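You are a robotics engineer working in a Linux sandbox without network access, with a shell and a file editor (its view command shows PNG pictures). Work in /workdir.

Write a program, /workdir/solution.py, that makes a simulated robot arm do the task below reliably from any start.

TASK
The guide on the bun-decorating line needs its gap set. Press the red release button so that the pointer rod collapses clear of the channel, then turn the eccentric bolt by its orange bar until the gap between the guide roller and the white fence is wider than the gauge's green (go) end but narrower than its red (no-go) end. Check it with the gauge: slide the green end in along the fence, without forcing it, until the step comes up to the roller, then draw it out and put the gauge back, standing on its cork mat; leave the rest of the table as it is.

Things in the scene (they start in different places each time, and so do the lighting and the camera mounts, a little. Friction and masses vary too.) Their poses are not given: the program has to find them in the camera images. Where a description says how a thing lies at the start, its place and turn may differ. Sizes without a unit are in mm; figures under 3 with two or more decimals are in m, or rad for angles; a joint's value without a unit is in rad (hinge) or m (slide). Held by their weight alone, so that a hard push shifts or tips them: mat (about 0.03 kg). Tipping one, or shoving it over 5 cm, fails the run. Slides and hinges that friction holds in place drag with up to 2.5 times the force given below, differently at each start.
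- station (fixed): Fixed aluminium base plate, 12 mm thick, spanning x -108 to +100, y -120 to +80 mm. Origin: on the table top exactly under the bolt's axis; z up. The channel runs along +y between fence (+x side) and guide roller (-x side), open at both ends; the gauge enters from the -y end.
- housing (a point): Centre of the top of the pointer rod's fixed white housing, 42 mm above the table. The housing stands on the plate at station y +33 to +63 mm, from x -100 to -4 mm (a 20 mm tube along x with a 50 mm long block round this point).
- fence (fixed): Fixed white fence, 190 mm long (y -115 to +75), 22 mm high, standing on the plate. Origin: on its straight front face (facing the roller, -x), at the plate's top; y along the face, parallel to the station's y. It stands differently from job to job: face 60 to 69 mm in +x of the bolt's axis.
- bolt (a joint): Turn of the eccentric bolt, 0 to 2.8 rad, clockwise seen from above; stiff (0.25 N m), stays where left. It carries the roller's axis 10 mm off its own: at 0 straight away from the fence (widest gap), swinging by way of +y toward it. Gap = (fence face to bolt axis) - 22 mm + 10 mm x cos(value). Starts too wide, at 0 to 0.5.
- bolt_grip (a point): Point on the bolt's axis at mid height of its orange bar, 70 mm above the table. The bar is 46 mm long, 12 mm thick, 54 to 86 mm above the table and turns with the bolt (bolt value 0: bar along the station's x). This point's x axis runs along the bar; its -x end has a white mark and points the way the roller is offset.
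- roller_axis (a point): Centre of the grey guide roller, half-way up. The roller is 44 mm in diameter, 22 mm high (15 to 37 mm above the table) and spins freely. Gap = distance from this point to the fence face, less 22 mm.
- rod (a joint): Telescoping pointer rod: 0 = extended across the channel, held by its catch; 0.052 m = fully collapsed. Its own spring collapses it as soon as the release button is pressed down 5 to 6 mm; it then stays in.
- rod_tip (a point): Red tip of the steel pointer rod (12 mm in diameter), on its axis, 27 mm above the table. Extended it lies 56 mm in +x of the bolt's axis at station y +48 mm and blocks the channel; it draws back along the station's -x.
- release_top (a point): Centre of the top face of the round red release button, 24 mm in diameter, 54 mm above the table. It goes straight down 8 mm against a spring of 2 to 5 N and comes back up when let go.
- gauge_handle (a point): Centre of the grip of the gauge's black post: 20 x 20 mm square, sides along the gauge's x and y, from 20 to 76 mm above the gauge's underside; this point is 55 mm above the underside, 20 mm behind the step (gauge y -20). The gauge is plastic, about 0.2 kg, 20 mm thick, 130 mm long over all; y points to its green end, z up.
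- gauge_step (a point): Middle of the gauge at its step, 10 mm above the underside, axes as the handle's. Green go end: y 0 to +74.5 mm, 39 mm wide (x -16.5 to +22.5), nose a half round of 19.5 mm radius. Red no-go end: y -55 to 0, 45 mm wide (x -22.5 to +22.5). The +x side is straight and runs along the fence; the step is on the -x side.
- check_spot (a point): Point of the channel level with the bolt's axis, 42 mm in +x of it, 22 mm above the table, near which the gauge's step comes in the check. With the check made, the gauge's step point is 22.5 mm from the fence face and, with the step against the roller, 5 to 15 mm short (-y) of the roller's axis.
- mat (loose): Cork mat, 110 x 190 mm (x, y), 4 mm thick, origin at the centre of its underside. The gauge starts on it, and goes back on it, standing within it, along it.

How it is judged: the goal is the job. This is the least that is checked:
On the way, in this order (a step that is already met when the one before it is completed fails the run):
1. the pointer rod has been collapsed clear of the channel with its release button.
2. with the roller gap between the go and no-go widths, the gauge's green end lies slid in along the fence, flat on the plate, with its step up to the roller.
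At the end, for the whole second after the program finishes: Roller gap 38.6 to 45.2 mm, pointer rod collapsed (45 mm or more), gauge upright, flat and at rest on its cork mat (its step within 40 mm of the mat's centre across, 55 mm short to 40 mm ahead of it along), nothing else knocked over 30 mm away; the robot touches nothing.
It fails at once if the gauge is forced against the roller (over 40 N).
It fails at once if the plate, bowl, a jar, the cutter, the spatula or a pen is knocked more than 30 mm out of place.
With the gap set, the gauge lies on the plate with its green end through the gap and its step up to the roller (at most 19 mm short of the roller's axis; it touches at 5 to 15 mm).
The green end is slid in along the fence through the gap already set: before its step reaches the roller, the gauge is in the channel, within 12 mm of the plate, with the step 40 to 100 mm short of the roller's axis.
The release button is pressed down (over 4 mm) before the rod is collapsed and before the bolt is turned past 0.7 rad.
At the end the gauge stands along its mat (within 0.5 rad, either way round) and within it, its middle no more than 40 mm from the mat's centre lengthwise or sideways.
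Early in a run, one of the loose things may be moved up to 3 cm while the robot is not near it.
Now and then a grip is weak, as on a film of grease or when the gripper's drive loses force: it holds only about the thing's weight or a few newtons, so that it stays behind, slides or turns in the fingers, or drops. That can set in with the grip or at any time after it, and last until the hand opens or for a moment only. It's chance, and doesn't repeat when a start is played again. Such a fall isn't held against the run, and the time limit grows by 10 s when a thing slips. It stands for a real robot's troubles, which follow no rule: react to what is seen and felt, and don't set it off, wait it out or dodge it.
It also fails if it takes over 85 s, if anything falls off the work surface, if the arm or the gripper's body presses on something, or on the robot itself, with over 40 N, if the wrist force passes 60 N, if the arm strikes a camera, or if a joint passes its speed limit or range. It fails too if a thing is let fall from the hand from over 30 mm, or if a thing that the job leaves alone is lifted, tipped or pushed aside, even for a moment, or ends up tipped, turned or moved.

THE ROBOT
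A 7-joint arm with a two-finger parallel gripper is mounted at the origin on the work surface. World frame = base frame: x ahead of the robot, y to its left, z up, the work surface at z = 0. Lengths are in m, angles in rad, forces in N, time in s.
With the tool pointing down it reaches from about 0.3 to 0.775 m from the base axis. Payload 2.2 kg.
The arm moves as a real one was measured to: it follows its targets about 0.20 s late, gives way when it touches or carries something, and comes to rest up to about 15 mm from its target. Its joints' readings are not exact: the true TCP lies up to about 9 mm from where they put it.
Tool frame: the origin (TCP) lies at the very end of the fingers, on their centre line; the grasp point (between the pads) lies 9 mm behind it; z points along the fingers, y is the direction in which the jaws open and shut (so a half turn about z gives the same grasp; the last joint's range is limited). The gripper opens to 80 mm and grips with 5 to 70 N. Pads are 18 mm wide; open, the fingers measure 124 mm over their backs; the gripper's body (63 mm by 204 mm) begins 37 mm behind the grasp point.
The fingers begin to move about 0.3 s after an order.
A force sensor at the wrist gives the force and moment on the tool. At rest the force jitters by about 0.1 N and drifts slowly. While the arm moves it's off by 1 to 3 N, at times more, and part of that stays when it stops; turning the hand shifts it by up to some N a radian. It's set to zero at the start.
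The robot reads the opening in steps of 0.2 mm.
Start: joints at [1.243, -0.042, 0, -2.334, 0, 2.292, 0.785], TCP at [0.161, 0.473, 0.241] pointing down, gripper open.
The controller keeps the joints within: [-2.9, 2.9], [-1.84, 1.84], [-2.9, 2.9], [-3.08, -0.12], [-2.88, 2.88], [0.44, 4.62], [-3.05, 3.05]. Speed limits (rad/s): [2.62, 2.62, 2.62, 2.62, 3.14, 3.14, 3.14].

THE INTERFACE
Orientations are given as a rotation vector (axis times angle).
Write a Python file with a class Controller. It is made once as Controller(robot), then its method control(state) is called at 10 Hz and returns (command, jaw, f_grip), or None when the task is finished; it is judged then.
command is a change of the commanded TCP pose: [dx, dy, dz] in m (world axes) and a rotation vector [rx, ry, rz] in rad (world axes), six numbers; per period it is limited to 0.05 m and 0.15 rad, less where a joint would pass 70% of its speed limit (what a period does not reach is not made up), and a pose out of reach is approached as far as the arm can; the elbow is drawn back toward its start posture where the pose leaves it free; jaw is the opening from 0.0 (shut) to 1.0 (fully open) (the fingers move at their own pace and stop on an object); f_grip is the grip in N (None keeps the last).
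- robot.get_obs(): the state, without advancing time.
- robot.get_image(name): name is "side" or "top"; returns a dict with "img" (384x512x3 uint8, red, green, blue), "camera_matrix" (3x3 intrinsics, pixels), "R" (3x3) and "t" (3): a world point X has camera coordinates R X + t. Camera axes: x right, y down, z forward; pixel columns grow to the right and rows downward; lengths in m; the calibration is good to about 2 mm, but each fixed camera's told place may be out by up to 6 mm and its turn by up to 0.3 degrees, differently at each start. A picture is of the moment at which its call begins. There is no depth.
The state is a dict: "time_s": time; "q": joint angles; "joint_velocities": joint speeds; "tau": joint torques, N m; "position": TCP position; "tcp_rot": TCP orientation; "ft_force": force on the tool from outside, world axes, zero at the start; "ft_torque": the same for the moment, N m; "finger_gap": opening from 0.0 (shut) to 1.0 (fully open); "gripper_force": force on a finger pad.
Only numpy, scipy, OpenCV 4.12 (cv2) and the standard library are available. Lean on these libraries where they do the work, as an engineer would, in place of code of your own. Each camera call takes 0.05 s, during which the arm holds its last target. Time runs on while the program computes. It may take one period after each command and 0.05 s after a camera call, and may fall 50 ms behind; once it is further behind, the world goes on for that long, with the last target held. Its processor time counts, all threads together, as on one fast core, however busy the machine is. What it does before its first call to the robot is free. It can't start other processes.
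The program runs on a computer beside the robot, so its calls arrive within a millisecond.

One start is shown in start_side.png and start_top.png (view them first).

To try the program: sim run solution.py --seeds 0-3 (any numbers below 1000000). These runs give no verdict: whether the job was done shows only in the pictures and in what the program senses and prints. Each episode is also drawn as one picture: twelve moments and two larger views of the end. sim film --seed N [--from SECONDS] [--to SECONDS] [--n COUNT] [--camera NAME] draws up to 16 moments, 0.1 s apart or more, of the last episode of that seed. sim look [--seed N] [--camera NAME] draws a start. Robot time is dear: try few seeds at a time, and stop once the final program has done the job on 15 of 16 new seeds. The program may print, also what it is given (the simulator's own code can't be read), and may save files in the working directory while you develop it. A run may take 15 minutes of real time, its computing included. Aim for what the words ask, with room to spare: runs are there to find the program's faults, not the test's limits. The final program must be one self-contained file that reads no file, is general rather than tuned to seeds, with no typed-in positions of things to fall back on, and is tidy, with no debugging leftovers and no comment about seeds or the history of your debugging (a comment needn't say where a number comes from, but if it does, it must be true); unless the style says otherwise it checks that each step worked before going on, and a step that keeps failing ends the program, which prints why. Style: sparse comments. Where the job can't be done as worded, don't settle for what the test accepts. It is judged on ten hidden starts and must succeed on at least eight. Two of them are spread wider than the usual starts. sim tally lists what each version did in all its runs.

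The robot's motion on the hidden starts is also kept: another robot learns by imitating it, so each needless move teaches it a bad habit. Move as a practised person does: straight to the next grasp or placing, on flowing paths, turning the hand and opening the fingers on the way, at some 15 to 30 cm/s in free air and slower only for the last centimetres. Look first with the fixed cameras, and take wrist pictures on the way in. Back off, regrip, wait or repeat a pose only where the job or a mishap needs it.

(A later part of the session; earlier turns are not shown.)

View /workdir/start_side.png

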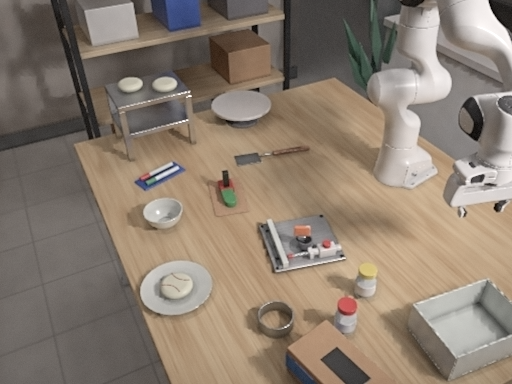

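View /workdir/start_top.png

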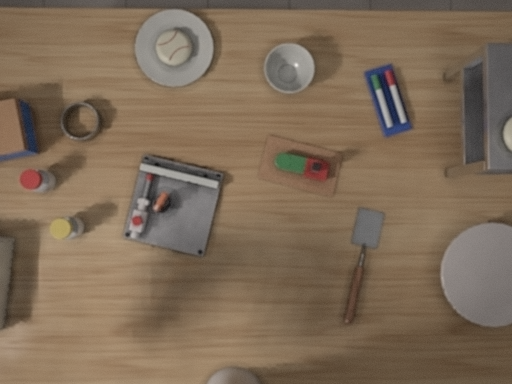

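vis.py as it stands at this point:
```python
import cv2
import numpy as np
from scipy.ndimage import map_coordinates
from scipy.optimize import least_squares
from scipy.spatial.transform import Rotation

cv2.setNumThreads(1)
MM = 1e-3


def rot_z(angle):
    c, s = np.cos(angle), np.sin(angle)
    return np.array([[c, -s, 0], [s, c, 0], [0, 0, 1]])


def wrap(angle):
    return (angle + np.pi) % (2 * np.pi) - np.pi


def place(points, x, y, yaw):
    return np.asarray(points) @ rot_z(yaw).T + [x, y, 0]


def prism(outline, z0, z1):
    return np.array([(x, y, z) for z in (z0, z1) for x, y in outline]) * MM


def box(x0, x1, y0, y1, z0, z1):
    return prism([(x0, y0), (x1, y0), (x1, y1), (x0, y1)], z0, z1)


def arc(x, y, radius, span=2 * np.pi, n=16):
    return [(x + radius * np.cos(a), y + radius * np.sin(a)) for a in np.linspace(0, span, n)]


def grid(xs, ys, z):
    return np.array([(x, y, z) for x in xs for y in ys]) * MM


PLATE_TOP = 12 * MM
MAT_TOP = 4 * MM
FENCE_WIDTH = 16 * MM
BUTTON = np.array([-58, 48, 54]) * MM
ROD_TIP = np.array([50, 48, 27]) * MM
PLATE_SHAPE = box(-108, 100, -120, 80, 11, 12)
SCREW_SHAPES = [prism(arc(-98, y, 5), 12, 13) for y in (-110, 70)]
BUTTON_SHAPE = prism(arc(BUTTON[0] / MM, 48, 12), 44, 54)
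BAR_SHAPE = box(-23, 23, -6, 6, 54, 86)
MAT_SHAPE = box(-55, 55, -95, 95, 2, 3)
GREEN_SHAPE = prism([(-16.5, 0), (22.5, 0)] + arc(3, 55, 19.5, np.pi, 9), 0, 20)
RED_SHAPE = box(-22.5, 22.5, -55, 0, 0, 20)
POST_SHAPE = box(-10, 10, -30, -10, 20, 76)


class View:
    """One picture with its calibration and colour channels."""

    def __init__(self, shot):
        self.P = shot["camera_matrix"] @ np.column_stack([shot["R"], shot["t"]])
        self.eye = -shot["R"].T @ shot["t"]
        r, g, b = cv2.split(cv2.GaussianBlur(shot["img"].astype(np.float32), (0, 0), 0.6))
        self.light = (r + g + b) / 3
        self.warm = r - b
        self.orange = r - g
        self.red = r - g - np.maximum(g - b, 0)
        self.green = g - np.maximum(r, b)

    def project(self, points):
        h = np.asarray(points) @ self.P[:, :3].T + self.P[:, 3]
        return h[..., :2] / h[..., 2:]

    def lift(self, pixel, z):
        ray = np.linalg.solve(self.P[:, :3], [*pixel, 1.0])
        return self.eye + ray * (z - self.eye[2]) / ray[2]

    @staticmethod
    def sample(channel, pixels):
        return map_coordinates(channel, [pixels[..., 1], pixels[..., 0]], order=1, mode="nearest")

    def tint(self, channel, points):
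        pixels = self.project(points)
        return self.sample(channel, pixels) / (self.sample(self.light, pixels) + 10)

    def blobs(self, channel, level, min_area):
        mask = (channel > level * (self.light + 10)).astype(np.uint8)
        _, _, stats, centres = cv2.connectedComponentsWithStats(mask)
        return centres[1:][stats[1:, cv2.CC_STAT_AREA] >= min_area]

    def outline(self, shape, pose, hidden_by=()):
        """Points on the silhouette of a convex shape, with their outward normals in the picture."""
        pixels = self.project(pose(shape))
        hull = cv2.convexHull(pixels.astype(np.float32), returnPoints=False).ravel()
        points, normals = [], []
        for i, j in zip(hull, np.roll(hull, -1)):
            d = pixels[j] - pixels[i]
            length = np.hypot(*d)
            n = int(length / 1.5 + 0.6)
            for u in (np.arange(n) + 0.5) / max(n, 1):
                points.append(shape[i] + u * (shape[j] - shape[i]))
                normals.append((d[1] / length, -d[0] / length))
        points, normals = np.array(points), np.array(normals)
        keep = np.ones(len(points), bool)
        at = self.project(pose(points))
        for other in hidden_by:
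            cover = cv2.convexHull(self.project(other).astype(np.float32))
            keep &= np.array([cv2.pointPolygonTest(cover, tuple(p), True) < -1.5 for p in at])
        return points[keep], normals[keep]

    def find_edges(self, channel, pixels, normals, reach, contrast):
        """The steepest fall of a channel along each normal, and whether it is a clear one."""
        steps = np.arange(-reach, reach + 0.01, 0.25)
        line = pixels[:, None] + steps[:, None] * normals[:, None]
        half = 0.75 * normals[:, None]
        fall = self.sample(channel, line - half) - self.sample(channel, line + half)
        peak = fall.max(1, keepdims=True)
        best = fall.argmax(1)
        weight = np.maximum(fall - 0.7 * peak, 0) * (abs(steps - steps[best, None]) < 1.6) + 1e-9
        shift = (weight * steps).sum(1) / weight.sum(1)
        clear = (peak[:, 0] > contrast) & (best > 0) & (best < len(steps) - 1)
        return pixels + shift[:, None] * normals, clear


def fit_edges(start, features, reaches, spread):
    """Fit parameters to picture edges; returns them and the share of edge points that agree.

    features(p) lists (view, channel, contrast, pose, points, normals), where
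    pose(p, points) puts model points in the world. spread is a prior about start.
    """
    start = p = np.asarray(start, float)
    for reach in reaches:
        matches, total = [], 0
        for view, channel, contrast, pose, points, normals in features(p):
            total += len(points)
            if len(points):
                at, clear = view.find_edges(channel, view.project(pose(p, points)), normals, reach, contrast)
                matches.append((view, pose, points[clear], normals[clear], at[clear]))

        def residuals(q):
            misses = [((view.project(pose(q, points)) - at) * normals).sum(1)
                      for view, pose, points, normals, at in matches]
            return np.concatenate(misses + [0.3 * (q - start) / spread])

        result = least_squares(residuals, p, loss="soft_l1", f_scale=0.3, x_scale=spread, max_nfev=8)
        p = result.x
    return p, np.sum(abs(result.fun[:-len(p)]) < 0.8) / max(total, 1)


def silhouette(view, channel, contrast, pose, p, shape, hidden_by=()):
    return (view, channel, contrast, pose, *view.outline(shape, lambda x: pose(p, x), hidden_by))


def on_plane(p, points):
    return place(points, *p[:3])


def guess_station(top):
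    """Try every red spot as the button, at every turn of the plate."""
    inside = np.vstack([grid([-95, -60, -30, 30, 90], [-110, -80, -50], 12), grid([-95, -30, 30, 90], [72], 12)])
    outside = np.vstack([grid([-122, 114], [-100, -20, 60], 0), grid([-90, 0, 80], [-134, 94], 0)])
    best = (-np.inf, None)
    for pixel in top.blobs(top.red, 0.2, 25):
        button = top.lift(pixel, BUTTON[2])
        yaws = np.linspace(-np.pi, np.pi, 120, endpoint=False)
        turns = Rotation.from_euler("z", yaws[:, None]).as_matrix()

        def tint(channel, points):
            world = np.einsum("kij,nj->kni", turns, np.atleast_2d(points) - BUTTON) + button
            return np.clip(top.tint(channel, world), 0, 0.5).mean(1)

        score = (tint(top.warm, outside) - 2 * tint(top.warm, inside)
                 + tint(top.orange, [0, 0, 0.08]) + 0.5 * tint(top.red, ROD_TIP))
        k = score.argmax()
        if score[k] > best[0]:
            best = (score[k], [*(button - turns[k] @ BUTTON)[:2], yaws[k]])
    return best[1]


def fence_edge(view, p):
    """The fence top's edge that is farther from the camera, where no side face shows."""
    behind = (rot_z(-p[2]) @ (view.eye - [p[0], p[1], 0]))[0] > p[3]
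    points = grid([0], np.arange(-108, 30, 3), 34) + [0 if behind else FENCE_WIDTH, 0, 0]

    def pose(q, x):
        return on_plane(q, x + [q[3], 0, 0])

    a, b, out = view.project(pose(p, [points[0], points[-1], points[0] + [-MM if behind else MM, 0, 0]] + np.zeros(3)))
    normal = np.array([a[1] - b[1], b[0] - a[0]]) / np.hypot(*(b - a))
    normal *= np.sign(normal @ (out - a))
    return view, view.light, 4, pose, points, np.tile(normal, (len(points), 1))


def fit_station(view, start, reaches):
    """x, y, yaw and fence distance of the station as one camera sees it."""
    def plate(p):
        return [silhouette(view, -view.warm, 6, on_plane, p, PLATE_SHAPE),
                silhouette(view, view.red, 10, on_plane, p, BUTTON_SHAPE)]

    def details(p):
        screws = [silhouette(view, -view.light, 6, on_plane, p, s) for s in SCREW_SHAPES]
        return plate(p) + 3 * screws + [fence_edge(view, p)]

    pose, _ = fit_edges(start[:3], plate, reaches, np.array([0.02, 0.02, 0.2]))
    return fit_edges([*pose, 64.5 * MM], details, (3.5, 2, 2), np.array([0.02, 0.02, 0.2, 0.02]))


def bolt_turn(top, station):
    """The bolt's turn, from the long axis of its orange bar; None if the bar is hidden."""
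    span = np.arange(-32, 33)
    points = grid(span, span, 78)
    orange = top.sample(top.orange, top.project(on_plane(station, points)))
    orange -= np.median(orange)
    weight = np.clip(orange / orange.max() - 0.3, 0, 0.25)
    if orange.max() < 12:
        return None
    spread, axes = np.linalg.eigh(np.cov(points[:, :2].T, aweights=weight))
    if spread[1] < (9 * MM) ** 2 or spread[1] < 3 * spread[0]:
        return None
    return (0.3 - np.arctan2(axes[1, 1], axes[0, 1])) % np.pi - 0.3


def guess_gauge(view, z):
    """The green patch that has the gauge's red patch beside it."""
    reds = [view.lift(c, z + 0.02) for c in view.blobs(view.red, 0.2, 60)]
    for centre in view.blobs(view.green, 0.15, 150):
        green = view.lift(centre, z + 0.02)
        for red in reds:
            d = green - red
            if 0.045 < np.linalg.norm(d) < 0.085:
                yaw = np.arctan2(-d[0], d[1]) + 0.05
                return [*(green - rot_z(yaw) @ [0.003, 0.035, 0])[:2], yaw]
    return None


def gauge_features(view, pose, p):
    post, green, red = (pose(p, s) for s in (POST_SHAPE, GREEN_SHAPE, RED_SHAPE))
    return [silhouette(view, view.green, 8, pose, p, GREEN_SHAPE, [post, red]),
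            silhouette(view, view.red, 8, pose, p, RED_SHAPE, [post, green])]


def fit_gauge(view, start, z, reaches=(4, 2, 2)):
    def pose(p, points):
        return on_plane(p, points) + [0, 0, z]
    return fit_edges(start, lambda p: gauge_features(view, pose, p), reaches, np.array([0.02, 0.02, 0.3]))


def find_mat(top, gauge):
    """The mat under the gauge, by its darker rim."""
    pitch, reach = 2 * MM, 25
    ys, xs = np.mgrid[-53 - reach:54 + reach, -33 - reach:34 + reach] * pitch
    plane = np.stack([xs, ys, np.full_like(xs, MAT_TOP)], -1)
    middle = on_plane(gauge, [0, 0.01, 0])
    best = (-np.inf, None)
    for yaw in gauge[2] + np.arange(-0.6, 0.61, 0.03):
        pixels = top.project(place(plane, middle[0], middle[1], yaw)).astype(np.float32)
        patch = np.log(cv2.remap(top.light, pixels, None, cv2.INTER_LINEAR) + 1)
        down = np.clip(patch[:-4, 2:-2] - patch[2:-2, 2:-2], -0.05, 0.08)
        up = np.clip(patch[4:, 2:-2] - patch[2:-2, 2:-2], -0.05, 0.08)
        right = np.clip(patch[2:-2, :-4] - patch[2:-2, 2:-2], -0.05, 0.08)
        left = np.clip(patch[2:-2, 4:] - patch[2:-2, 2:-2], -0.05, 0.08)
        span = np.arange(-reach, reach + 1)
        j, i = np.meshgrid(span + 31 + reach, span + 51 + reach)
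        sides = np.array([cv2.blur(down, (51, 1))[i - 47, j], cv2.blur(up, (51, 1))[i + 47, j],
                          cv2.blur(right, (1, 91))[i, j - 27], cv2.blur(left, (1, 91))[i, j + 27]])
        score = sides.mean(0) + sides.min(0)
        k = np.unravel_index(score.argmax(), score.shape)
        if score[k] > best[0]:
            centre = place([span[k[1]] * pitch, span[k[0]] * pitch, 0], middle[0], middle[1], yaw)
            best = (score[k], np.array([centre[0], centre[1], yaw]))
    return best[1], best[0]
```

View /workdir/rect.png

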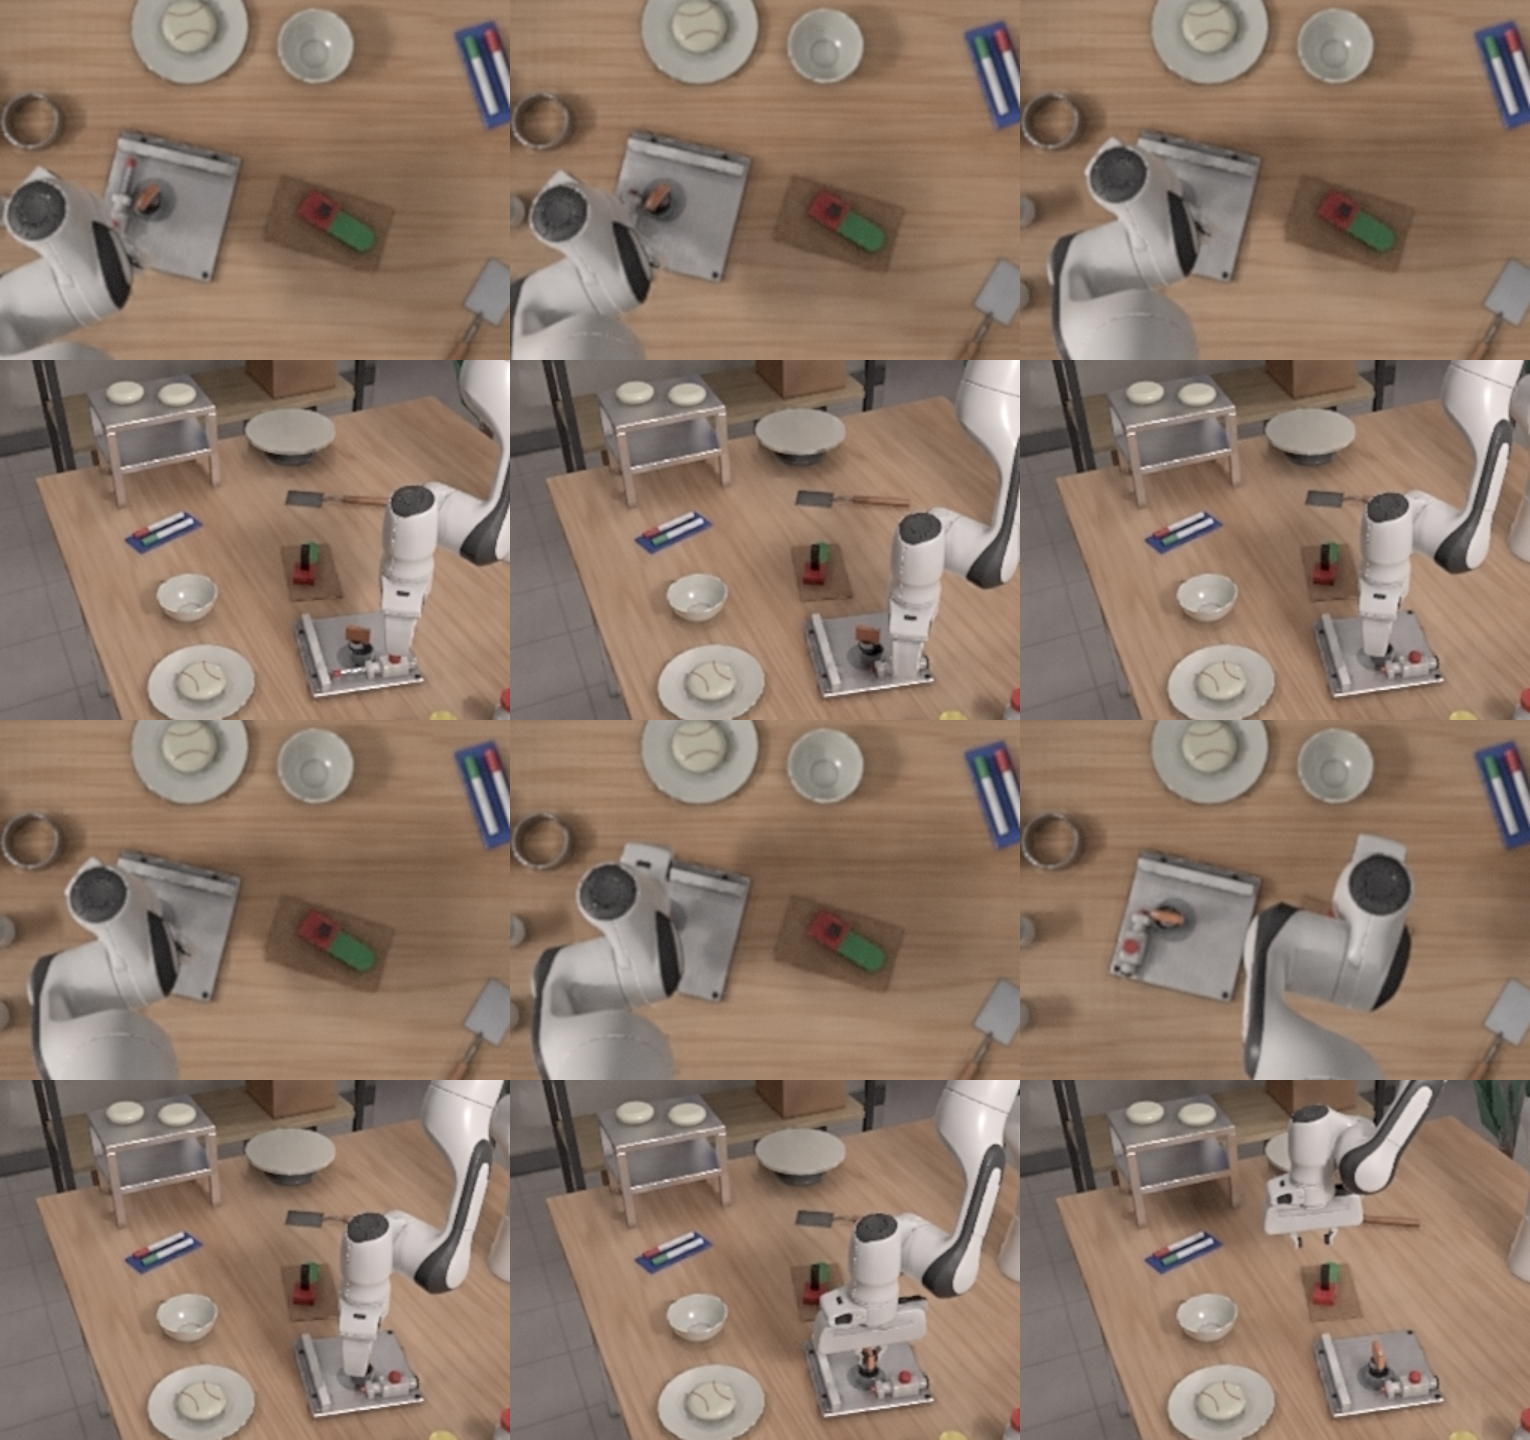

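```bash
cd /workdir; cat > t4.py <<'E'
from vis import *
import pickle
from scipy.optimize import nnls
L,im,st=pickle.load(open('exp1.pkl','rb'))
C=np.array([c for s,c,j in L]);P=np.array([s['position'] for s,c,j in L])
idx=list(range(8,40))+list(range(198,225))+list(range(340,378))
for ax in range(3):
    A=np.array([[C[k-i,ax]-P[k,ax] for i in range(1,7)] for k in idx])
    w,r=nnls(np.vstack([A*1e3,1e3*np.ones(6)]),np.r_[np.zeros(len(A)),1e3]);print(w.round(2),r/len(idx)**.5)
d=pickle.load(open('data/s0.pkl','rb'));t,s=View(d['top'][0]),View(d['side'][0])
for a,b in(((270,90),(184,215)),((41,258),(403,286)),((46,199),(355,302)),((81,140),(289,318)),((186,77),(194,276))):
    X=cv2.triangulatePoints(t.P,s.P,np.array(a,float)[:,None],np.array(b,float)[:,None]);print((X[:3]/X[3]).ravel().round(3))
print(t.eye,s.eye, bolt_turn(View(im[-1][1]),st), st, L[-1][1], L[0][0]['q'],L[220][0]['q'],L[-1][0]['q'])
E
python3 t4.py
```

```text
[0.19 0.4  0.15 0.   0.   0.26] 4.527918176472627
[0.   0.23 0.77 0.   0.   0.  ] 3.1431309402998338
[0.03 0.   0.69 0.18 0.   0.09] 2.891796900115652
[ 0.757 -0.087  0.052]
[0.363 0.435 0.088]
[0.497 0.427 0.086]
[0.642 0.368 0.035]
[0.802 0.12  0.012]
[ 0.41816708 -0.04406088  1.2077118 ] [1.04501579 1.04977545 1.02196053] 1.52581189349528 [ 0.51807127  0.17402307 -0.24511628  0.06698705] [ 0.51807127 -0.12597693  0.134       1.29467009] [ 1.24287916e+00 -4.18824528e-02  1.39488542e-04 -2.33525663e+00
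 -1.31515681e-07  2.29237396e+00  7.85438917e-01] [ 0.35550685  0.41855461 -0.02863075 -2.2451048   0.01851091  2.6504463
 -1.37992608] [-0.10436939  0.23932244 -0.12992203 -2.29730055  0.04389756  2.52901079
 -0.76577926]
```

```bash
cd /workdir; cat > solution.py <<'E'
"""Set the guide's roller gap with the eccentric bolt and check it with the go/no-go gauge.

Scene poses are in the top camera's frame. Touching the button and turning the bolt
give the offset from that frame to the arm's own readings.
"""
from collections import deque
from itertools import product

import cv2
import numpy as np
from scipy.interpolate import BPoly
from scipy.ndimage import map_coordinates
from scipy.optimize import least_squares
from scipy.spatial.transform import Rotation

cv2.setNumThreads(1)
MM = 1e-3
UP = np.array([0.0, 0.0, 1.0])


def rot_z(angle):
    c, s = np.cos(angle), np.sin(angle)
    return np.array([[c, -s, 0], [s, c, 0], [0, 0, 1]])


def wrap(angle, period=2 * np.pi):
    return (angle + period / 2) % period - period / 2


def to_world(pose, points):
    """pose starts with x, y, yaw."""
    return np.asarray(points) @ rot_z(pose[2]).T + [pose[0], pose[1], 0]


def to_local(pose, points):
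    return (np.asarray(points) - [pose[0], pose[1], 0]) @ rot_z(pose[2])


def gauge_to_world(pose, points):
    """pose is x, y, yaw, z, pitch, roll."""
    tilt = Rotation.from_rotvec([pose[4], pose[5], 0])
    return to_world(pose, tilt.apply(points)) + pose[3] * UP


def prism(outline, z0, z1):
    return np.array([(x, y, z) for z in (z0, z1) for x, y in outline]) * MM


def box(x0, x1, y0, y1, z0, z1):
    return prism([(x0, y0), (x1, y0), (x1, y1), (x0, y1)], z0, z1)


def arc(x, y, radius, span=2 * np.pi, n=16):
    return [(x + radius * np.cos(a), y + radius * np.sin(a)) for a in np.linspace(0, span, n)]


def grid(xs, ys, z):
    return np.array([(x, y, z) for x in xs for y in ys]) * MM


# Station frame
PLATE_TOP = 12 * MM
PLATE_SHAPE = box(-108, 100, -120, 80, 11, 12)
SCREW_SHAPES = [prism(arc(-98, y, 5), 12, 13) for y in (-110, 70)]
BUTTON = np.array([-58, 48, 54]) * MM
BUTTON_SHAPE = prism(arc(-58, 48, 12), 44, 54)
BUTTON_TRAVEL = 8 * MM
ROD_TIP = np.array([50, 48, 27]) * MM
FENCE_WIDTH = 16 * MM
ROLLER_RADIUS = 22 * MM
ECCENTRICITY = 10 * MM
BAR_THICKNESS = 12 * MM
BAR_GRIP_HEIGHT = 64 * MM
GAP = 42 * MM
ENTRY_Y = -84 * MM

# Gauge frame
MAT_TOP = 4 * MM
GREEN_SHAPE = prism([(-16.5, 0), (22.5, 0)] + arc(3, 55, 19.5, np.pi, 9), 0, 20)
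RED_SHAPE = box(-22.5, 22.5, -55, 0, 0, 20)
POST_SHAPE = box(-10, 10, -30, -10, 20, 76)
POST_WIDTH = 20 * MM
HALF_WIDTH = 22.5 * MM
GAUGE_GRIP = np.array([0, -20, 42]) * MM
GAUGE_MIDDLE = np.array([0, 10, 0]) * MM

# Arm
PERIOD = 0.1
JAW_SPAN = 80 * MM
JAW_CLEAR = 54 * MM
BAR_FORCE = 70.0
GAUGE_FORCE = 45.0
MEAN_SPEED = 0.18
MEAN_TURN_RATE = 0.9
WRIST_RANGE = 2.85
LAG_WEIGHTS = np.array([0.1, 0.25, 0.5, 0.15])
TRIES = 4


class Failure(Exception):
    """The job cannot go on."""


class Mishap(Exception):
    """The gauge slipped or met something on its way."""


class View:
    """One picture with its calibration and colour channels."""

    def __init__(self, shot, shift=np.zeros(3)):
        t = shot["t"] + shot["R"] @ shift
        self.P = shot["camera_matrix"] @ np.column_stack([shot["R"], t])
        self.eye = -shot["R"].T @ t
        r, g, b = cv2.split(cv2.GaussianBlur(shot["img"].astype(np.float32), (0, 0), 0.6))
        self.light = (r + g + b) / 3
        self.dark = -self.light
        self.grey = b - r
        self.orange = r - g
        self.red = r - g - np.maximum(g - b, 0)
        self.green = g - np.maximum(r, b)

    def project(self, points):
        h = np.asarray(points) @ self.P[:, :3].T + self.P[:, 3]
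        return h[..., :2] / h[..., 2:]

    def lift(self, pixel, z):
        ray = np.linalg.solve(self.P[:, :3], [*pixel, 1.0])
        return self.eye + ray * (z - self.eye[2]) / ray[2]

    @staticmethod
    def sample(channel, pixels):
        return map_coordinates(channel, [pixels[..., 1], pixels[..., 0]], order=1, mode="nearest")

    def tint(self, channel, points):
        pixels = self.project(points)
        return self.sample(channel, pixels) / (self.sample(self.light, pixels) + 10)

    def blobs(self, channel, level, min_area):
        mask = (channel > level * (self.light + 10)).astype(np.uint8)
        _, _, stats, centres = cv2.connectedComponentsWithStats(mask)
        return centres[1:][stats[1:, cv2.CC_STAT_AREA] >= min_area]

    def silhouette(self, channel, placing, p, shape, hidden_by=()):
        """The outline of a convex shape as a feature for fit_edges."""
        pixels = self.project(placing(p, shape))
        hull = cv2.convexHull(pixels.astype(np.float32), returnPoints=False).ravel()
        points, normals = [], []
        for i, j in zip(hull, np.roll(hull, -1)):
            d = pixels[j] - pixels[i]
            length = np.hypot(*d)
            n = int(length / 1.5 + 0.6)
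            for k in range(n):
                points.append(shape[i] + (k + 0.5) / n * (shape[j] - shape[i]))
                normals.append((d[1] / length, -d[0] / length))
        points, normals = np.array(points), np.array(normals)
        keep = np.ones(len(points), bool)
        at = self.project(placing(p, points))
        for other in hidden_by:
            cover = cv2.convexHull(self.project(placing(p, other)).astype(np.float32))
            keep &= [cv2.pointPolygonTest(cover, tuple(a), True) < -1.5 for a in at]
        return self, channel, placing, points[keep], normals[keep]

    def find_edges(self, channel, pixels, normals, reach):
        """The steepest fall of a channel along each normal, and whether it is a clear one."""
        steps = np.arange(-reach, reach + 0.01, 0.25)
        line = pixels[:, None] + steps[:, None] * normals[:, None]
        half = 0.75 * normals[:, None]
        fall = self.sample(channel, line - half) - self.sample(channel, line + half)
        peak, best = fall.max(1), fall.argmax(1)
        weight = np.maximum(fall - 0.7 * peak[:, None], 0) * (abs(steps - steps[best, None]) < 1.6) + 1e-9
        shift = (weight * steps).sum(1) / weight.sum(1)
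        clear = (peak > 5) & (best > 0) & (best < len(steps) - 1)
        return pixels + shift[:, None] * normals, clear


def fit_edges(start, spread, features, reaches):
    """Fit parameters to picture edges; returns them and the share of edge points that agree.

    features(p) lists (view, channel, placing, model points, picture normals), where
    placing(p, points) puts model points in the world. spread is a prior about start.
    """
    start = p = np.asarray(start, float)
    for reach in reaches:
        matches, total = [], 0
        for view, channel, placing, points, normals in features(p):
            total += len(points)
            at, clear = view.find_edges(channel, view.project(placing(p, points)), normals, reach)
            if clear.any():
                matches.append((view, placing, points[clear], normals[clear], at[clear]))

        def residuals(q):
            misses = [((view.project(placing(q, points)) - at) * normals).sum(1)
                      for view, placing, points, normals, at in matches]
            return np.concatenate(misses + [0.3 * (q - start) / spread])

        result = least_squares(residuals, p, loss="soft_l1", f_scale=0.3, x_scale=spread, max_nfev=8)
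        p = result.x
    return p, np.sum(abs(result.fun[:-len(p)]) < 0.8) / max(total, 1)


def guess_station(top):
    """Try every red spot as the button, at every turn of the plate."""
    inside = np.vstack([grid([-95, -60, -30, 30, 90], [-110, -80, -50], 12), grid([-95, -30, 30, 90], [72], 12)])
    outside = np.vstack([grid([-122, 114], [-100, -20, 60], 0), grid([-90, 0, 80], [-134, 94], 0)])
    yaws = np.linspace(-np.pi, np.pi, 120, endpoint=False)
    turns = np.array([rot_z(yaw) for yaw in yaws])
    best_score, best = -np.inf, None
    for pixel in top.blobs(top.red, 0.15, 20):
        button = top.lift(pixel, BUTTON[2])

        def tint(channel, points):
            world = np.einsum("kij,nj->kni", turns, np.atleast_2d(points) - BUTTON) + button
            return np.clip(top.tint(channel, world), -0.5, 0.5).mean(1)

        score = (2 * tint(top.grey, inside) - tint(top.grey, outside)
                 + tint(top.orange, 0.08 * UP) + 0.5 * tint(top.red, ROD_TIP))
        k = score.argmax()
        if score[k] > best_score:
            best_score, best = score[k], [*(button - turns[k] @ BUTTON)[:2], yaws[k]]
    return best


def fence_edge(view, p):
    """The edge of the fence's top that is farther from the camera, where no flank shows."""
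    def placing(q, points):
        return to_world(q, points + [q[3], 0, 0])

    front = to_local(p, view.eye)[0] > p[3]
    points = grid([0 if front else FENCE_WIDTH / MM], np.arange(-108, 30, 3), 34)
    beyond = points[0] + [-MM if front else MM, 0, 0]
    a, b, c = view.project(placing(p, np.array([points[0], points[-1], beyond])))
    normal = np.array([a[1] - b[1], b[0] - a[0]]) / np.hypot(*(b - a))
    normal *= np.sign(normal @ (c - a))
    return view, view.light, placing, points, np.tile(normal, (len(points), 1))


def fit_station(view, start, reaches):
    """x, y, yaw and fence distance of the station as one camera sees it."""
    def plate(p):
        return [view.silhouette(view.grey, to_world, p, PLATE_SHAPE),
                view.silhouette(view.red, to_world, p, BUTTON_SHAPE)]

    def details(p):
        screws = [view.silhouette(view.dark, to_world, p, shape) for shape in SCREW_SHAPES]
        return plate(p) + 3 * screws + [fence_edge(view, p)]

    pose, _ = fit_edges(start[:3], [0.02, 0.02, 0.2], plate, reaches)
    return fit_edges([*pose, 64.5 * MM], [0.02, 0.02, 0.2, 0.02], details, (3.5, 2, 2))


def bolt_turn(top, station):
    """The bolt's turn, from the long axis of its orange bar; None if the bar is hidden."""
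    span = np.arange(-32, 33)
    points = grid(span, span, 78)
    orange = top.sample(top.orange, top.project(to_world(station, points)))
    orange -= np.median(orange)
    if orange.max() < 12:
        return None
    weight = np.clip(orange / orange.max() - 0.3, 0, 0.25)
    spread, axes = np.linalg.eigh(np.cov(points[:, :2].T, aweights=weight))
    if spread[1] < (10.5 * MM) ** 2 or spread[1] < 3 * spread[0]:
        return None
    return (0.17 - np.arctan2(axes[1, 1], axes[0, 1])) % np.pi - 0.17


def rod_redness(view, station):
    around = ROD_TIP + grid([-6, -3, 0, 3, 6], [-3, 0, 3], 0)
    return view.tint(view.red, to_world(station, around)).max()


def guess_gauge(top):
    """The green patch that has the gauge's red patch beside it."""
    reds = [top.lift(c, 0.024) for c in top.blobs(top.red, 0.15, 120)]
    for centre, red in product(top.blobs(top.green, 0.12, 200), reds):
        green = top.lift(centre, 0.024)
        d = green - red
        if 0.045 < np.linalg.norm(d) < 0.085:
            yaw = np.arctan2(-d[0], d[1]) + 0.05
            return np.array([*(green - rot_z(yaw) @ [0.003, 0.035, 0])[:2], yaw, MAT_TOP, 0, 0])
    return None


def fit_gauge(views, start, reaches, flat=True):
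    """The gauge's pose; with flat, its height and tilt stay as in start."""
    def placing(p, points):
        return to_world(p, points) + start[3] * UP if flat else gauge_to_world(p, points)

    def features(p):
        found = []
        for view in views:
            found.append(view.silhouette(view.green, placing, p, GREEN_SHAPE, [POST_SHAPE, RED_SHAPE]))
            found.append(view.silhouette(view.red, placing, p, RED_SHAPE, [POST_SHAPE, GREEN_SHAPE]))
            if not flat:
                found.append(view.silhouette(view.dark, placing, p, POST_SHAPE))
        return found

    n = 3 if flat else 6
    p, quality = fit_edges(start[:n], [0.02, 0.02, 0.3, 0.005, 0.1, 0.1][:n], features, reaches)
    return np.array([*p, *start[n:]]), quality


def find_mat(top, gauge):
    """The mat near the gauge, by the drop in brightness along its four sides; None if unclear."""
    pitch, reach, half_x, half_y = 2 * MM, 25, 27, 47
    ys, xs = np.mgrid[-half_y - reach - 3:half_y + reach + 4, -half_x - reach - 3:half_x + reach + 4] * pitch
    plane = np.stack([xs, ys, np.full_like(xs, MAT_TOP)], -1)
    shifts = np.arange(-reach, reach + 1)
    j, i = np.meshgrid(shifts + half_x + reach + 3, shifts + half_y + reach + 3)
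    middle = to_world(gauge, GAUGE_MIDDLE)
    best_score, best = 0.03, None
    for yaw in gauge[2] + np.arange(-0.6, 0.61, 0.03):
        frame = (middle[0], middle[1], yaw)
        pixels = top.project(to_world(frame, plane)).astype(np.float32)
        patch = np.log(cv2.remap(top.light, pixels, None, cv2.INTER_LINEAR) + 1)
        sides = []
        for di, dj in ((1, 0), (-1, 0), (0, 1), (0, -1)):
            drop = np.clip(np.roll(patch, (-2 * di, -2 * dj), (0, 1)) - patch, -0.05, 0.08)
            along = (2 * half_x - 3, 1) if di else (1, 2 * half_y - 3)
            sides.append(cv2.blur(drop, along)[i + di * half_y, j + dj * half_x])
        score = np.mean(sides, 0) + np.min(sides, 0)
        row, column = np.unravel_index(score.argmax(), score.shape)
        if score[row, column] > best_score:
            centre = to_world(frame, [shifts[column] * pitch, shifts[row] * pitch, 0])
            best_score, best = score[row, column], np.array([centre[0], centre[1], yaw])
    return best


class Arm:
    """Servo for the downward-pointing hand. Poses are x, y, z, yaw in the arm's readings.

    Its motions are generators that yield once per control period.
    """

    def __init__(self, state):
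        self.ref = np.array([*state["position"], 0.0])
        self.read(state)
        self.ref = self.pose.copy()
        self.history = deque([self.ref.copy()] * len(LAG_WEIGHTS), len(LAG_WEIGHTS))
        self.trim = np.zeros(4)
        self.tilt_trim = np.zeros(2)
        self.sent = (self.ref[:3].copy(), self.orientation())
        self.tare = np.zeros(3)
        self.pushes = []
        self.pinned = False
        self.jaw, self.grip = JAW_SPAN, GAUGE_FORCE

    def read(self, state):
        axes = Rotation.from_rotvec(state["tcp_rot"]).as_matrix()
        yaw = self.ref[3] + wrap(np.arctan2(axes[1, 0], axes[0, 0]) - self.ref[3])
        self.pose = np.array([*state["position"], yaw])
        self.tilt = np.array([axes[1, 2], -axes[0, 2]])
        self.wrist = state["q"][6]
        self.raw_force = np.array(state["ft_force"])
        self.opening = state["finger_gap"] * JAW_SPAN
        self.pad_force = state["gripper_force"]

    @property
    def force(self):
        return self.raw_force - self.tare

    def zero_force(self):
        self.tare = self.raw_force.copy()

    def orientation(self):
        down = Rotation.from_matrix(rot_z(self.ref[3] + self.trim[3]) @ np.diag([1, -1, -1]))
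        return Rotation.from_rotvec([*self.tilt_trim, 0]) * down

    def command(self):
        """Trim away the joints' friction lag, or hold a force along each axis in pushes."""
        error = LAG_WEIGHTS @ np.array(self.history) - self.pose
        if self.pinned:
            error[:3] = 0
        for axis, push in self.pushes:
            error[:3] -= axis * (error[:3] @ axis)
            self.trim[:3] += axis * np.clip(0.3 * MM * (push + self.force @ axis), -2 * MM, 2 * MM)
        self.trim += 0.22 * np.clip(error, [-0.008] * 3 + [-0.03], [0.008] * 3 + [0.03])
        self.trim = np.clip(self.trim, [-0.025] * 3 + [-0.08], [0.025] * 3 + [0.08])
        self.tilt_trim = np.clip(self.tilt_trim - 0.12 * self.tilt, -0.04, 0.04)
        self.history.appendleft(self.ref.copy())

        position, orientation = self.sent
        step = self.ref[:3] + self.trim[:3] - position
        turn = (self.orientation() * orientation.inv()).as_rotvec()
        step *= min(1, 0.049 / (np.linalg.norm(step) + 1e-9))
        turn *= min(1, 0.149 / (np.linalg.norm(turn) + 1e-9))
        self.sent = (position + step, Rotation.from_rotvec(turn) * orientation)
        return np.concatenate([step, turn]), self.jaw / JAW_SPAN, self.grip

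    def halt(self, axis=None):
        """Stop where the hand is, altogether or along one axis."""
        lead = self.ref - self.pose
        if axis is not None:
            lead = np.append(axis * (lead[:3] @ axis), 0)
        self.ref = self.ref - lead
        self.history.extend([self.ref.copy()] * len(LAG_WEIGHTS))

    def let_up(self):
        """Back to position control, from where the hand is."""
        for axis, _ in self.pushes:
            self.halt(axis)
            self.trim[:3] -= axis * (self.trim[:3] @ axis)
        self.pushes, self.pinned = [], False

    def wrist_at(self, point, yaw):
        """The last joint's angle with the hand at point and yaw."""
        swing = np.arctan2(point[1], point[0]) - np.arctan2(self.pose[1], self.pose[0])
        return self.wrist + swing - (yaw - self.pose[3])

    def yaws_near(self, yaw, period):
        return self.ref[3] + wrap(yaw - self.ref[3], period) + period * np.arange(-2, 3)

    def wait(self, seconds):
        for _ in range(round(seconds / PERIOD)):
            yield

    def follow(self, legs, turn=(0, 0, 1), until=None):
        """Run overlapping legs (shift, start, duration, end speed) and a turn (angle, start, duration)."""
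        origin = self.ref.copy()
        paths = [(shift / (np.linalg.norm(shift) + 1e-9), start, duration,
                  BPoly.from_derivatives([0, duration], [[0, 0, 0], [np.linalg.norm(shift), speed, 0]]))
                 for shift, start, duration, speed in legs]
        angle, turn_start, turn_time = turn
        end = max([start + duration for _, start, duration, _ in legs] + [(turn_start + turn_time) * bool(angle)])
        for t in np.arange(1, np.ceil(end / PERIOD - 1e-6) + 1) * PERIOD:
            self.ref = origin.copy()
            for direction, start, duration, path in paths:
                self.ref[:3] += direction * path(np.clip(t - start, 0, duration))
            self.ref[3] += angle * (1 - np.cos(np.pi * np.clip((t - turn_start) / turn_time, 0, 1))) / 2
            yield
            if until and until():
                return True
        return False

    def line(self, shift, speed, end_speed=0.0, until=None):
        duration = max(np.linalg.norm(shift) / speed, 0.4)
        return (yield from self.follow([(shift, 0, duration, end_speed)], until=until))

    def hop(self, point, yaw, height, end_speed=0.0, until=None):
        """Go to point in one arc by way of height, turning the hand on the way."""
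        across = (point - self.ref[:3]) * [1, 1, 0]
        rise, fall, angle = height - self.ref[2], point[2] - height, yaw - self.ref[3]
        rise_time = 0.35 + abs(rise) / 0.2
        fall_time = 0.35 + abs(fall) / 0.15
        start = 0.45 * rise_time if rise > 0 else 0
        cross_time = max(0.3 + np.linalg.norm(across) / MEAN_SPEED * 0.9, abs(angle) / MEAN_TURN_RATE, 0.7)
        legs = [(rise * UP, 0, rise_time if rise > 0 else cross_time, 0), (across, start, cross_time, 0)]
        if fall:
            legs.append((fall * UP, start + cross_time - min(0.45 * fall_time, 0.3 * cross_time), fall_time, end_speed))
        return (yield from self.follow(legs, (angle, start, cross_time), until))

    def feel(self, direction, speed, reach, until):
        """Creep on until the condition holds; False if it does not within reach."""
        for _ in range(int(np.ceil(reach / speed / PERIOD))):
            self.ref[:3] += direction * speed * PERIOD
            yield
            if until():
                self.halt(direction)
                return True
        return False

    def settle(self, tolerance):
        """Wait for the hand to catch up with its target."""
        for _ in range(10):
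            if np.linalg.norm(self.pose[:3] - self.ref[:3]) < tolerance:
                return
            yield

    def close(self, grip):
        self.jaw, self.grip = 0.0, grip
        for _ in range(15):
            yield
            if self.pad_force > 0.8 * grip or self.opening < 3 * MM:
                return

    def open(self, clear_of):
        self.jaw = JAW_CLEAR
        for _ in range(15):
            yield
            if self.opening > clear_of + 6 * MM:
                return


class Controller:
    def __init__(self, robot):
        self.robot = robot
        self.arm = None
        self.job = self.run()
        self.side_shift = np.zeros(3)
        self.offset = np.zeros(3)
        self.checked = False

    def control(self, state):
        if self.arm is None:
            self.arm = Arm(state)
        self.arm.read(state)
        try:
            next(self.job)
        except StopIteration:
            print("Done: gap set and checked, gauge back on its mat.")
            return None
        except Failure as reason:
            print(f"Stopped: {reason}")
            return None
        return self.arm.command()

    def run(self):
        self.survey()
        yield from self.collapse_rod()
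        yield from self.set_gap()
        for _ in range(2 * TRIES):
            try:
                yield from self.use_gauge()
            except Mishap as mishap:
                print(f"Mishap: {mishap}")
                yield from self.recover()
                continue
            if self.checked and self.gauge_on_mat():
                return
            if self.gap_is_off():
                yield from self.set_gap()
            else:
                yield from self.recover()
        raise Failure("the gauge could not be " + ("put back on its mat" if self.checked else "slid up to the roller"))

    # Looking

    def top_view(self):
        return View(self.robot.get_image("top"))

    def side_view(self):
        return View(self.robot.get_image("side"), self.side_shift)

    def survey(self):
        top, side = self.top_view(), self.side_view()
        guess = guess_station(top)
        if guess is None:
            raise Failure("the release button is not in view")
        from_top, quality = fit_station(top, guess, (4, 2))
        self.station, self.fence = from_top[:3], from_top[3]
        self.turn = bolt_turn(top, self.station)
        if quality < 0.5 or self.turn is None:
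            raise Failure("the station is not in clear view")
        from_side, quality = fit_station(side, self.station, (7, 4, 2))
        if quality > 0.6 and abs(from_side[3] - self.fence) < 3 * MM:
            self.side_shift = np.append(from_side[:2] - from_top[:2], 0)
            self.offset = 0.3 * self.side_shift
            self.fence += 0.35 * (from_side[3] - self.fence)
        self.across, self.along = rot_z(self.station[2]).T[:2]
        self.gauge = self.mat = None
        if not self.find_gauge_on_mat(top):
            raise Failure("the gauge and its mat are not in clear view")
        self.rod_red = [rod_redness(top, self.station), rod_redness(side, from_side)]

    def find_gauge_on_mat(self, top):
        guess = guess_gauge(top)
        if guess is None:
            return False
        gauge, quality = fit_gauge([top], guess, (4, 2, 2))
        if quality < 0.7:
            return False
        self.gauge, mat = gauge, find_mat(top, gauge)
        if mat is not None:
            self.mat = mat
        return self.mat is not None

    def rod_is_out(self):
        views = (self.top_view(), self.side_view())
        return any(rod_redness(view, self.station) > max(0.5 * before, 0.08)
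                   for view, before in zip(views, self.rod_red))

    def gauge_on_mat(self):
        gauge, quality = fit_gauge([self.side_view()], self.gauge, (6, 3, 2))
        middle = to_local(self.mat, to_world(gauge, GAUGE_MIDDLE))
        return (quality > 0.5 and np.all(abs(middle[:2]) < [0.02, 0.028])
                and abs(wrap(gauge[2] - self.mat[2], np.pi)) < 0.25)

    # Button and bolt

    def reading(self, point):
        """What the arm reads with its TCP at a point given in the station's frame."""
        return to_world(self.station, point) + self.offset

    def wanted_turn(self):
        return np.arccos(np.clip((GAP + ROLLER_RADIUS - self.fence) / ECCENTRICITY, -0.9, 0.9))

    def gap_is_off(self):
        return abs(np.cos(self.turn) - np.cos(self.wanted_turn())) * ECCENTRICITY > 1.5 * MM

    def bar_yaw(self):
        """The nearest hand yaw across the bar that leaves the wrist room for the whole turn."""
        arm, sweep = self.arm, self.wanted_turn() - self.turn

        def cost(yaw):
            wrist = max(abs(arm.wrist_at(self.station, y)) for y in (yaw, yaw - sweep))
            return abs(yaw - arm.ref[3]) + 100 * max(wrist - WRIST_RANGE, 0)

        return min(arm.yaws_near(self.station[2] - self.turn, np.pi), key=cost)

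    def collapse_rod(self):
        arm = self.arm
        arm.jaw = 8 * MM
        yaw, height = self.bar_yaw(), 0.125
        for aim in np.array([(0, 0, 0), (-12, 0, 0), (12, 0, 0), (0, 14, 0), (0, -14, 0)]) * MM:
            yield from arm.hop(self.reading(BUTTON + aim) + 12 * MM * UP, yaw, height, end_speed=0.04)
            arm.zero_force()
            pressed = yield from arm.feel(-UP, 0.04, 0.06, lambda: arm.force[2] > 9)
            bottom = arm.pose[2]
            arm.trim[2] = 0
            yield
            if pressed and not self.rod_is_out():
                self.offset[2] = np.clip(bottom - BUTTON[2] + BUTTON_TRAVEL, -9 * MM, 9 * MM)
                return
            print("The rod is still out; pressing again.")
            height = BUTTON[2] + 0.03
        raise Failure("the pointer rod does not collapse")

    def set_gap(self):
        arm = self.arm
        arm.jaw = JAW_CLEAR
        arm.tare = np.zeros(3)
        blocked = yield from arm.hop(self.reading(BAR_GRIP_HEIGHT * UP), self.bar_yaw(), 0.112 + self.offset[2],
                                     until=lambda: arm.force[2] > 20)
        if blocked:
            raise Failure("the fingers met something on their way to the bar")
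        for _ in range(TRIES):
            if (yield from self.turn_bar()):
                self.find_gauge_on_mat(self.top_view())
                return
            print("The grip on the bar gave way; gripping again.")
            angle = wrap(self.station[2] - self.turn - arm.ref[3], np.pi)
            yield from arm.follow([], (angle, 0, 0.4 + abs(angle) / MEAN_TURN_RATE))
        raise Failure("the bolt's bar could not be held and turned")

    def turn_bar(self):
        """Grip, turn and let go; the jaws stay at the bar's thickness as long as it follows."""
        arm = self.arm
        held = []

        def slipping():
            if abs(arm.opening - BAR_THICKNESS) < 1 * MM:
                held.append(arm.pose.copy())
            return abs(arm.opening - BAR_THICKNESS) > 3 * MM

        yield from arm.close(BAR_FORCE)
        arm.pinned = True
        angle = wrap(self.station[2] - self.turn - arm.ref[3], np.pi) + self.turn - self.wanted_turn()
        slipped = slipping() or (yield from arm.follow([], (angle, 0, 0.3 + abs(angle) / MEAN_TURN_RATE), slipping))
        for _ in range(10):
            if slipped or abs(arm.pose[3] - arm.ref[3]) < 0.02:
                break
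            yield
            slipped = slipping()
        arm.halt()
        arm.trim[:] = 0
        if held:
            self.turn += wrap(self.station[2] - self.turn - held[-1][3], np.pi) if len(held) < 2 else \
                wrap(self.station[2] - self.turn - held[0][3], np.pi) + held[0][3] - held[-1][3]
            self.register(np.array(held))
        yield from arm.open(BAR_THICKNESS)
        arm.pinned = False
        return not slipped and not self.gap_is_off()

    def register(self, held):
        """The plane midway between the pads contains the bolt's axis throughout the turn."""
        normals = np.column_stack([-np.sin(held[:, 3]), np.cos(held[:, 3])])
        misses = ((held[:, :2] - self.reading(np.zeros(3))[:2]) * normals).sum(1)
        self.offset[:2] += np.linalg.solve(normals.T @ normals + 0.1 * np.eye(2), normals.T @ misses)

    # Gauge

    def use_gauge(self):
        yield from self.pick_gauge()
        if self.gap_is_off() and not self.checked and self.arm.jaw:
            return
        if self.in_channel():
            yield from self.draw_out()
        if not self.checked and np.hypot(*self.gauge[4:]) < 0.1:
            yield from self.enter_channel()
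            yield from self.slide_in()
            yield from self.draw_out()
        yield from self.put_back()

    def entry(self):
        return self.reading(GAUGE_GRIP + [self.fence - HALF_WIDTH - 8 * MM, ENTRY_Y, PLATE_TOP])

    def rest(self, gauge_yaw):
        return to_world([*self.mat[:2], gauge_yaw], GAUGE_GRIP - GAUGE_MIDDLE) + MAT_TOP * UP + self.offset

    def plan_yaws(self, handle):
        """Hand yaws for picking, checking and putting back, with the least turning the wrist allows."""
        arm = self.arm
        plans = []
        for pick, laps, flips in product(arm.yaws_near(self.gauge[2], np.pi), (-1, 0, 1), (-1, 0, 1)):
            swing = 0 if self.checked else wrap(self.station[2] - self.gauge[2]) + 2 * np.pi * laps
            back = wrap(self.mat[2] - self.gauge[2] - swing, np.pi) + np.pi * flips
            yaws = (pick, pick + swing, pick + swing + back)
            points = (handle, handle if self.checked else self.entry(), self.mat)
            excess = sum(max(abs(arm.wrist_at(p, y)) - WRIST_RANGE, 0) for p, y in zip(points, yaws))
            plans.append((0.7 * abs(pick - arm.ref[3]) + abs(swing) + abs(back) + 100 * excess, yaws))
        return min(plans)[1]

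    def pick_gauge(self):
        arm = self.arm
        handle = gauge_to_world(self.gauge, GAUGE_GRIP) + self.offset
        self.pick_yaw, self.check_yaw, self.rest_yaw = self.plan_yaws(handle)
        arm.tare = np.zeros(3)
        height = max(0.115, self.gauge[3] + 0.105) + self.offset[2]
        if (yield from arm.hop(handle, self.pick_yaw, height, until=lambda: arm.force[2] > 8)):
            raise Mishap("the fingers met something on their way to the post")
        seen = bolt_turn(self.top_view(), self.station)
        if seen is not None and abs(seen - self.turn) > 0.2 and not self.checked:
            self.turn = seen
            if self.gap_is_off():
                return
        yield from arm.close(GAUGE_FORCE)
        self.watch_grip()
        if arm.pad_force < 0.5 * GAUGE_FORCE:
            raise Mishap("the grip on the post is weak")

    def watch_grip(self):
        if abs(self.arm.opening - POST_WIDTH) > 3 * MM:
            raise Mishap("the post is not between the pads")

    def hand_in_station(self):
        return to_local(self.station, self.arm.pose[:3] - self.offset)

    def in_channel(self):
        x, y, _ = self.hand_in_station()
        aligned = abs(wrap(self.gauge[2] - self.station[2])) < 0.2
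        return aligned and 0.02 < x < self.fence and ENTRY_Y - 0.01 < y < 0.03

    def set_down(self, point, yaw):
        """Carry the gauge to point and lower it until it stands; returns how much too early it did."""
        arm = self.arm

        def bumped():
            self.watch_grip()
            return np.linalg.norm(arm.force) > 12

        def landed():
            self.watch_grip()
            return arm.force[2] > 3

        clearance = 0.07 if abs(yaw - arm.ref[3]) > 1 else 0.048
        arm.tare = np.zeros(3)
        if (yield from arm.hop(point + 8 * MM * UP, yaw, clearance + GAUGE_GRIP[2] + self.offset[2], 0.03, bumped)):
            raise Mishap("the gauge met something on its way")
        arm.zero_force()
        if not (yield from arm.feel(-UP, 0.03, 0.035, landed)):
            raise Mishap("the gauge did not come to stand")
        return arm.pose[2] - point[2]

    def enter_channel(self):
        arm = self.arm
        early = yield from self.set_down(self.entry(), self.check_yaw)
        if abs(early) > 6 * MM or arm.pad_force < 0.5 * GAUGE_FORCE:
            raise Mishap("the gauge has shifted in the fingers")
        arm.pushes = [(-UP, 3.0)]
        drag = []

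        def at_fence():
            self.watch_grip()
            return -arm.force @ self.across > 4.5

        if not (yield from arm.feel(self.across, 0.025, 0.032, at_fence)):
            raise Mishap("the gauge did not come up to the fence")
        arm.pushes.append((self.across, 2.5))

    def slide_in(self):
        arm = self.arm
        start = self.hand_in_station()
        roller_y = ECCENTRICITY * np.sin(self.turn)
        drags = []

        def short_of_roller():
            return roller_y - (self.hand_in_station()[1] - GAUGE_GRIP[1])

        def resisted(rise):
            self.watch_grip()
            if np.any(abs(self.hand_in_station() - start)[[0, 2]] > [6 * MM, 4 * MM]):
                raise Mishap("the gauge has shifted in the fingers")
            drags.append(-arm.force @ self.along)
            return len(drags) > 5 and drags[-1] > np.median(drags[4:]) + rise

        stopped = yield from arm.line((short_of_roller() - 18 * MM) * self.along, 0.06, 0.018, lambda: resisted(5))
        if not stopped:
            stopped = yield from arm.feel(self.along, 0.018, 0.035, lambda: resisted(3) or short_of_roller() < -4 * MM)
        arm.halt(self.along)
        short = short_of_roller()
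        if stopped and 0 < short < 19 * MM:
            self.checked = True
            arm.pushes.append((self.along, np.median(drags) + 1.5))
            yield from arm.wait(0.4)
        elif short <= 0:
            print("The red end enters the gap; narrowing it.")
            self.fence += 3 * MM
        elif short > 45 * MM:
            print("The green end does not enter the gap; widening it.")
            self.fence -= 3 * MM

    def draw_out(self):
        arm = self.arm
        arm.let_up()
        arm.tare = np.zeros(3)

        def stuck():
            self.watch_grip()
            return np.linalg.norm(arm.force) > 25

        back = self.hand_in_station()[1] - GAUGE_GRIP[1] - ENTRY_Y - 10 * MM
        if (yield from arm.line(-back * self.along - MM * self.across + 2 * MM * UP, 0.1, 0.0, stuck)):
            raise Mishap("the gauge is stuck in the channel")

    def put_back(self):
        arm = self.arm
        gauge_yaw = self.gauge[2] + self.rest_yaw - self.pick_yaw
        yield from self.set_down(self.rest(gauge_yaw), self.rest_yaw)
        arm.trim[2] = 0
        yield from arm.open(POST_WIDTH)
        step = to_world([*self.mat[:2], gauge_yaw], -GAUGE_MIDDLE)
        self.gauge = np.array([step[0], step[1], gauge_yaw, MAT_TOP, 0, 0])
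        yield from arm.line(0.075 * UP, 0.12)
        yield from arm.wait(0.2)

    def recover(self):
        """Stand the gauge down if it is still held, step aside and find it again."""
        arm = self.arm
        arm.let_up()
        arm.halt()
        arm.trim[:] = 0
        if arm.jaw == 0 and arm.opening > POST_WIDTH / 2:
            arm.tare = np.zeros(3)
            yield from arm.feel(-UP, 0.04, max(arm.pose[2] - GAUGE_GRIP[2], 0) + 0.01, lambda: arm.force[2] > 2)
            arm.trim[2] = 0
        yield from arm.open(POST_WIDTH + 0.015)
        lost_at = arm.pose[:3].copy()
        for side in (1, -1):
            aside = rot_z(0.5 * side) @ lost_at
            yield from arm.hop(np.array([aside[0], aside[1], 0.2]), arm.ref[3] + 0.5 * side, 0.2)
            if self.find_loose_gauge():
                return
        raise Failure("the gauge is out of view or lies on its side")

    def find_loose_gauge(self):
        top = self.top_view()
        guess = guess_gauge(top)
        if guess is None:
            return False
        flat, quality = fit_gauge([top], guess, (4, 2, 2))
        if quality < 0.6:
            return False
        corners = to_world(flat, grid([-20, 20], [-52, 0, 65], 0))
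        on_plate = np.all(abs(to_local(self.station, corners)[:, :2] - [-0.004, -0.02]) < [0.104, 0.1], 1)
        flat[3] = PLATE_TOP if on_plate.any() else MAT_TOP
        self.gauge, _ = fit_gauge([top], flat, (2, 2))
        return True
E
cat > dev.py <<'E'

import pickle as _pk
_Base = Controller
class Controller(_Base):
    def __init__(s, robot):
        super().__init__(robot); s.log=[]; s.shots=[]; s.last=None
        gi=robot.get_image
        class R:
            def get_image(_,n):
                x=gi(n); s.shots.append((len(s.log),n,x)); return x
        s.robot=R()
    def control(s, st):
        out=super().control(st)
        names=[];g=s.job
        while g is not None and getattr(g,'gi_frame',None): names.append(g.gi_code.co_name); g=g.gi_yieldfrom
        ph='/'.join(names[1:]).replace('use_gauge/','')
        a=s.arm
        if hasattr(s,'across'):
            s.log.append(dict(t=st['time_s'],ph=ph,pose=a.pose.copy(),ref=a.ref.copy(),trim=a.trim.copy(),F=a.force.copy(),raw=a.raw_force.copy(),T=st['ft_torque'],tilt=a.tilt.copy(),op=a.opening,pf=a.pad_force,q=st['q'],loc=s.hand_in_station(),off=s.offset.copy(),turn=s.turn,gauge=s.gauge,mat=s.mat))
        if out is None:
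            key='%d'%(abs(s.shots[0][2]['t'][0])*1e7)
            _pk.dump(dict(log=s.log,shots=s.shots,station=s.station,fence=s.fence,shift=s.side_shift,end=[s.robot.get_image(n) for n in('top','side')]),open(f'/workdir/logs/{key}.pkl','wb'))
            print('KEY',key)
        return out
E
cat > go.sh <<'E'
#!/bin/bash
# usage: go.sh seeds [extra dev file]
mkdir -p logs; cat solution.py dev.py $2 > trial.py; sim run trial.py --seeds $1 > run.log
python3 - <<'P'
import re,os
t=open('run.log').read()
for blk in re.split(r'(?m)^(?=seed \d+:)',t):
    m=re.match(r'seed (\d+)',blk);k=re.search(r'KEY (\d+)',blk)
    if m and k: os.rename(f'logs/{k[1]}.pkl',f'logs/s{m[1]}.pkl')
print('\n'.join(l.replace("(forces smoothed over 0.04 s; joint_speed as a share of its limit)","") for l in t.splitlines() if 'KEY' not in l and 'printed:' not in l))
P
E
chmod +x go.sh
cat > tr.py <<'E'
import pickle,sys,numpy as np
from solution import *
D=pickle.load(open(f'logs/s{sys.argv[1]}.pkl','rb'));t0,t1,k=map(float,sys.argv[2:5])
np.set_printoptions(precision=1,suppress=True,linewidth=200)
R=rot_z(D['station'][2])
print('fence',D['fence'],D['station']*1e3)
for r in D['log'][::int(k)]:
    if t0<=r['t']<=t1: print('%.1f'%r['t'],r['ph'][-24:],r['loc']*1e3,'e',(r['ref']-r['pose'])[:3]@R*1e3,'%.2f'%(r['ref']-r['pose'])[3],'tr',r['trim'][:3]@R*1e3,'F',r['F']@R,'tl',(r['tilt']*1e3).round(),'%.1f %.0f'%(r['op']*1e3,r['pf']))
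E
./go.sh 2; python3 tr.py 2 0 99 2
```

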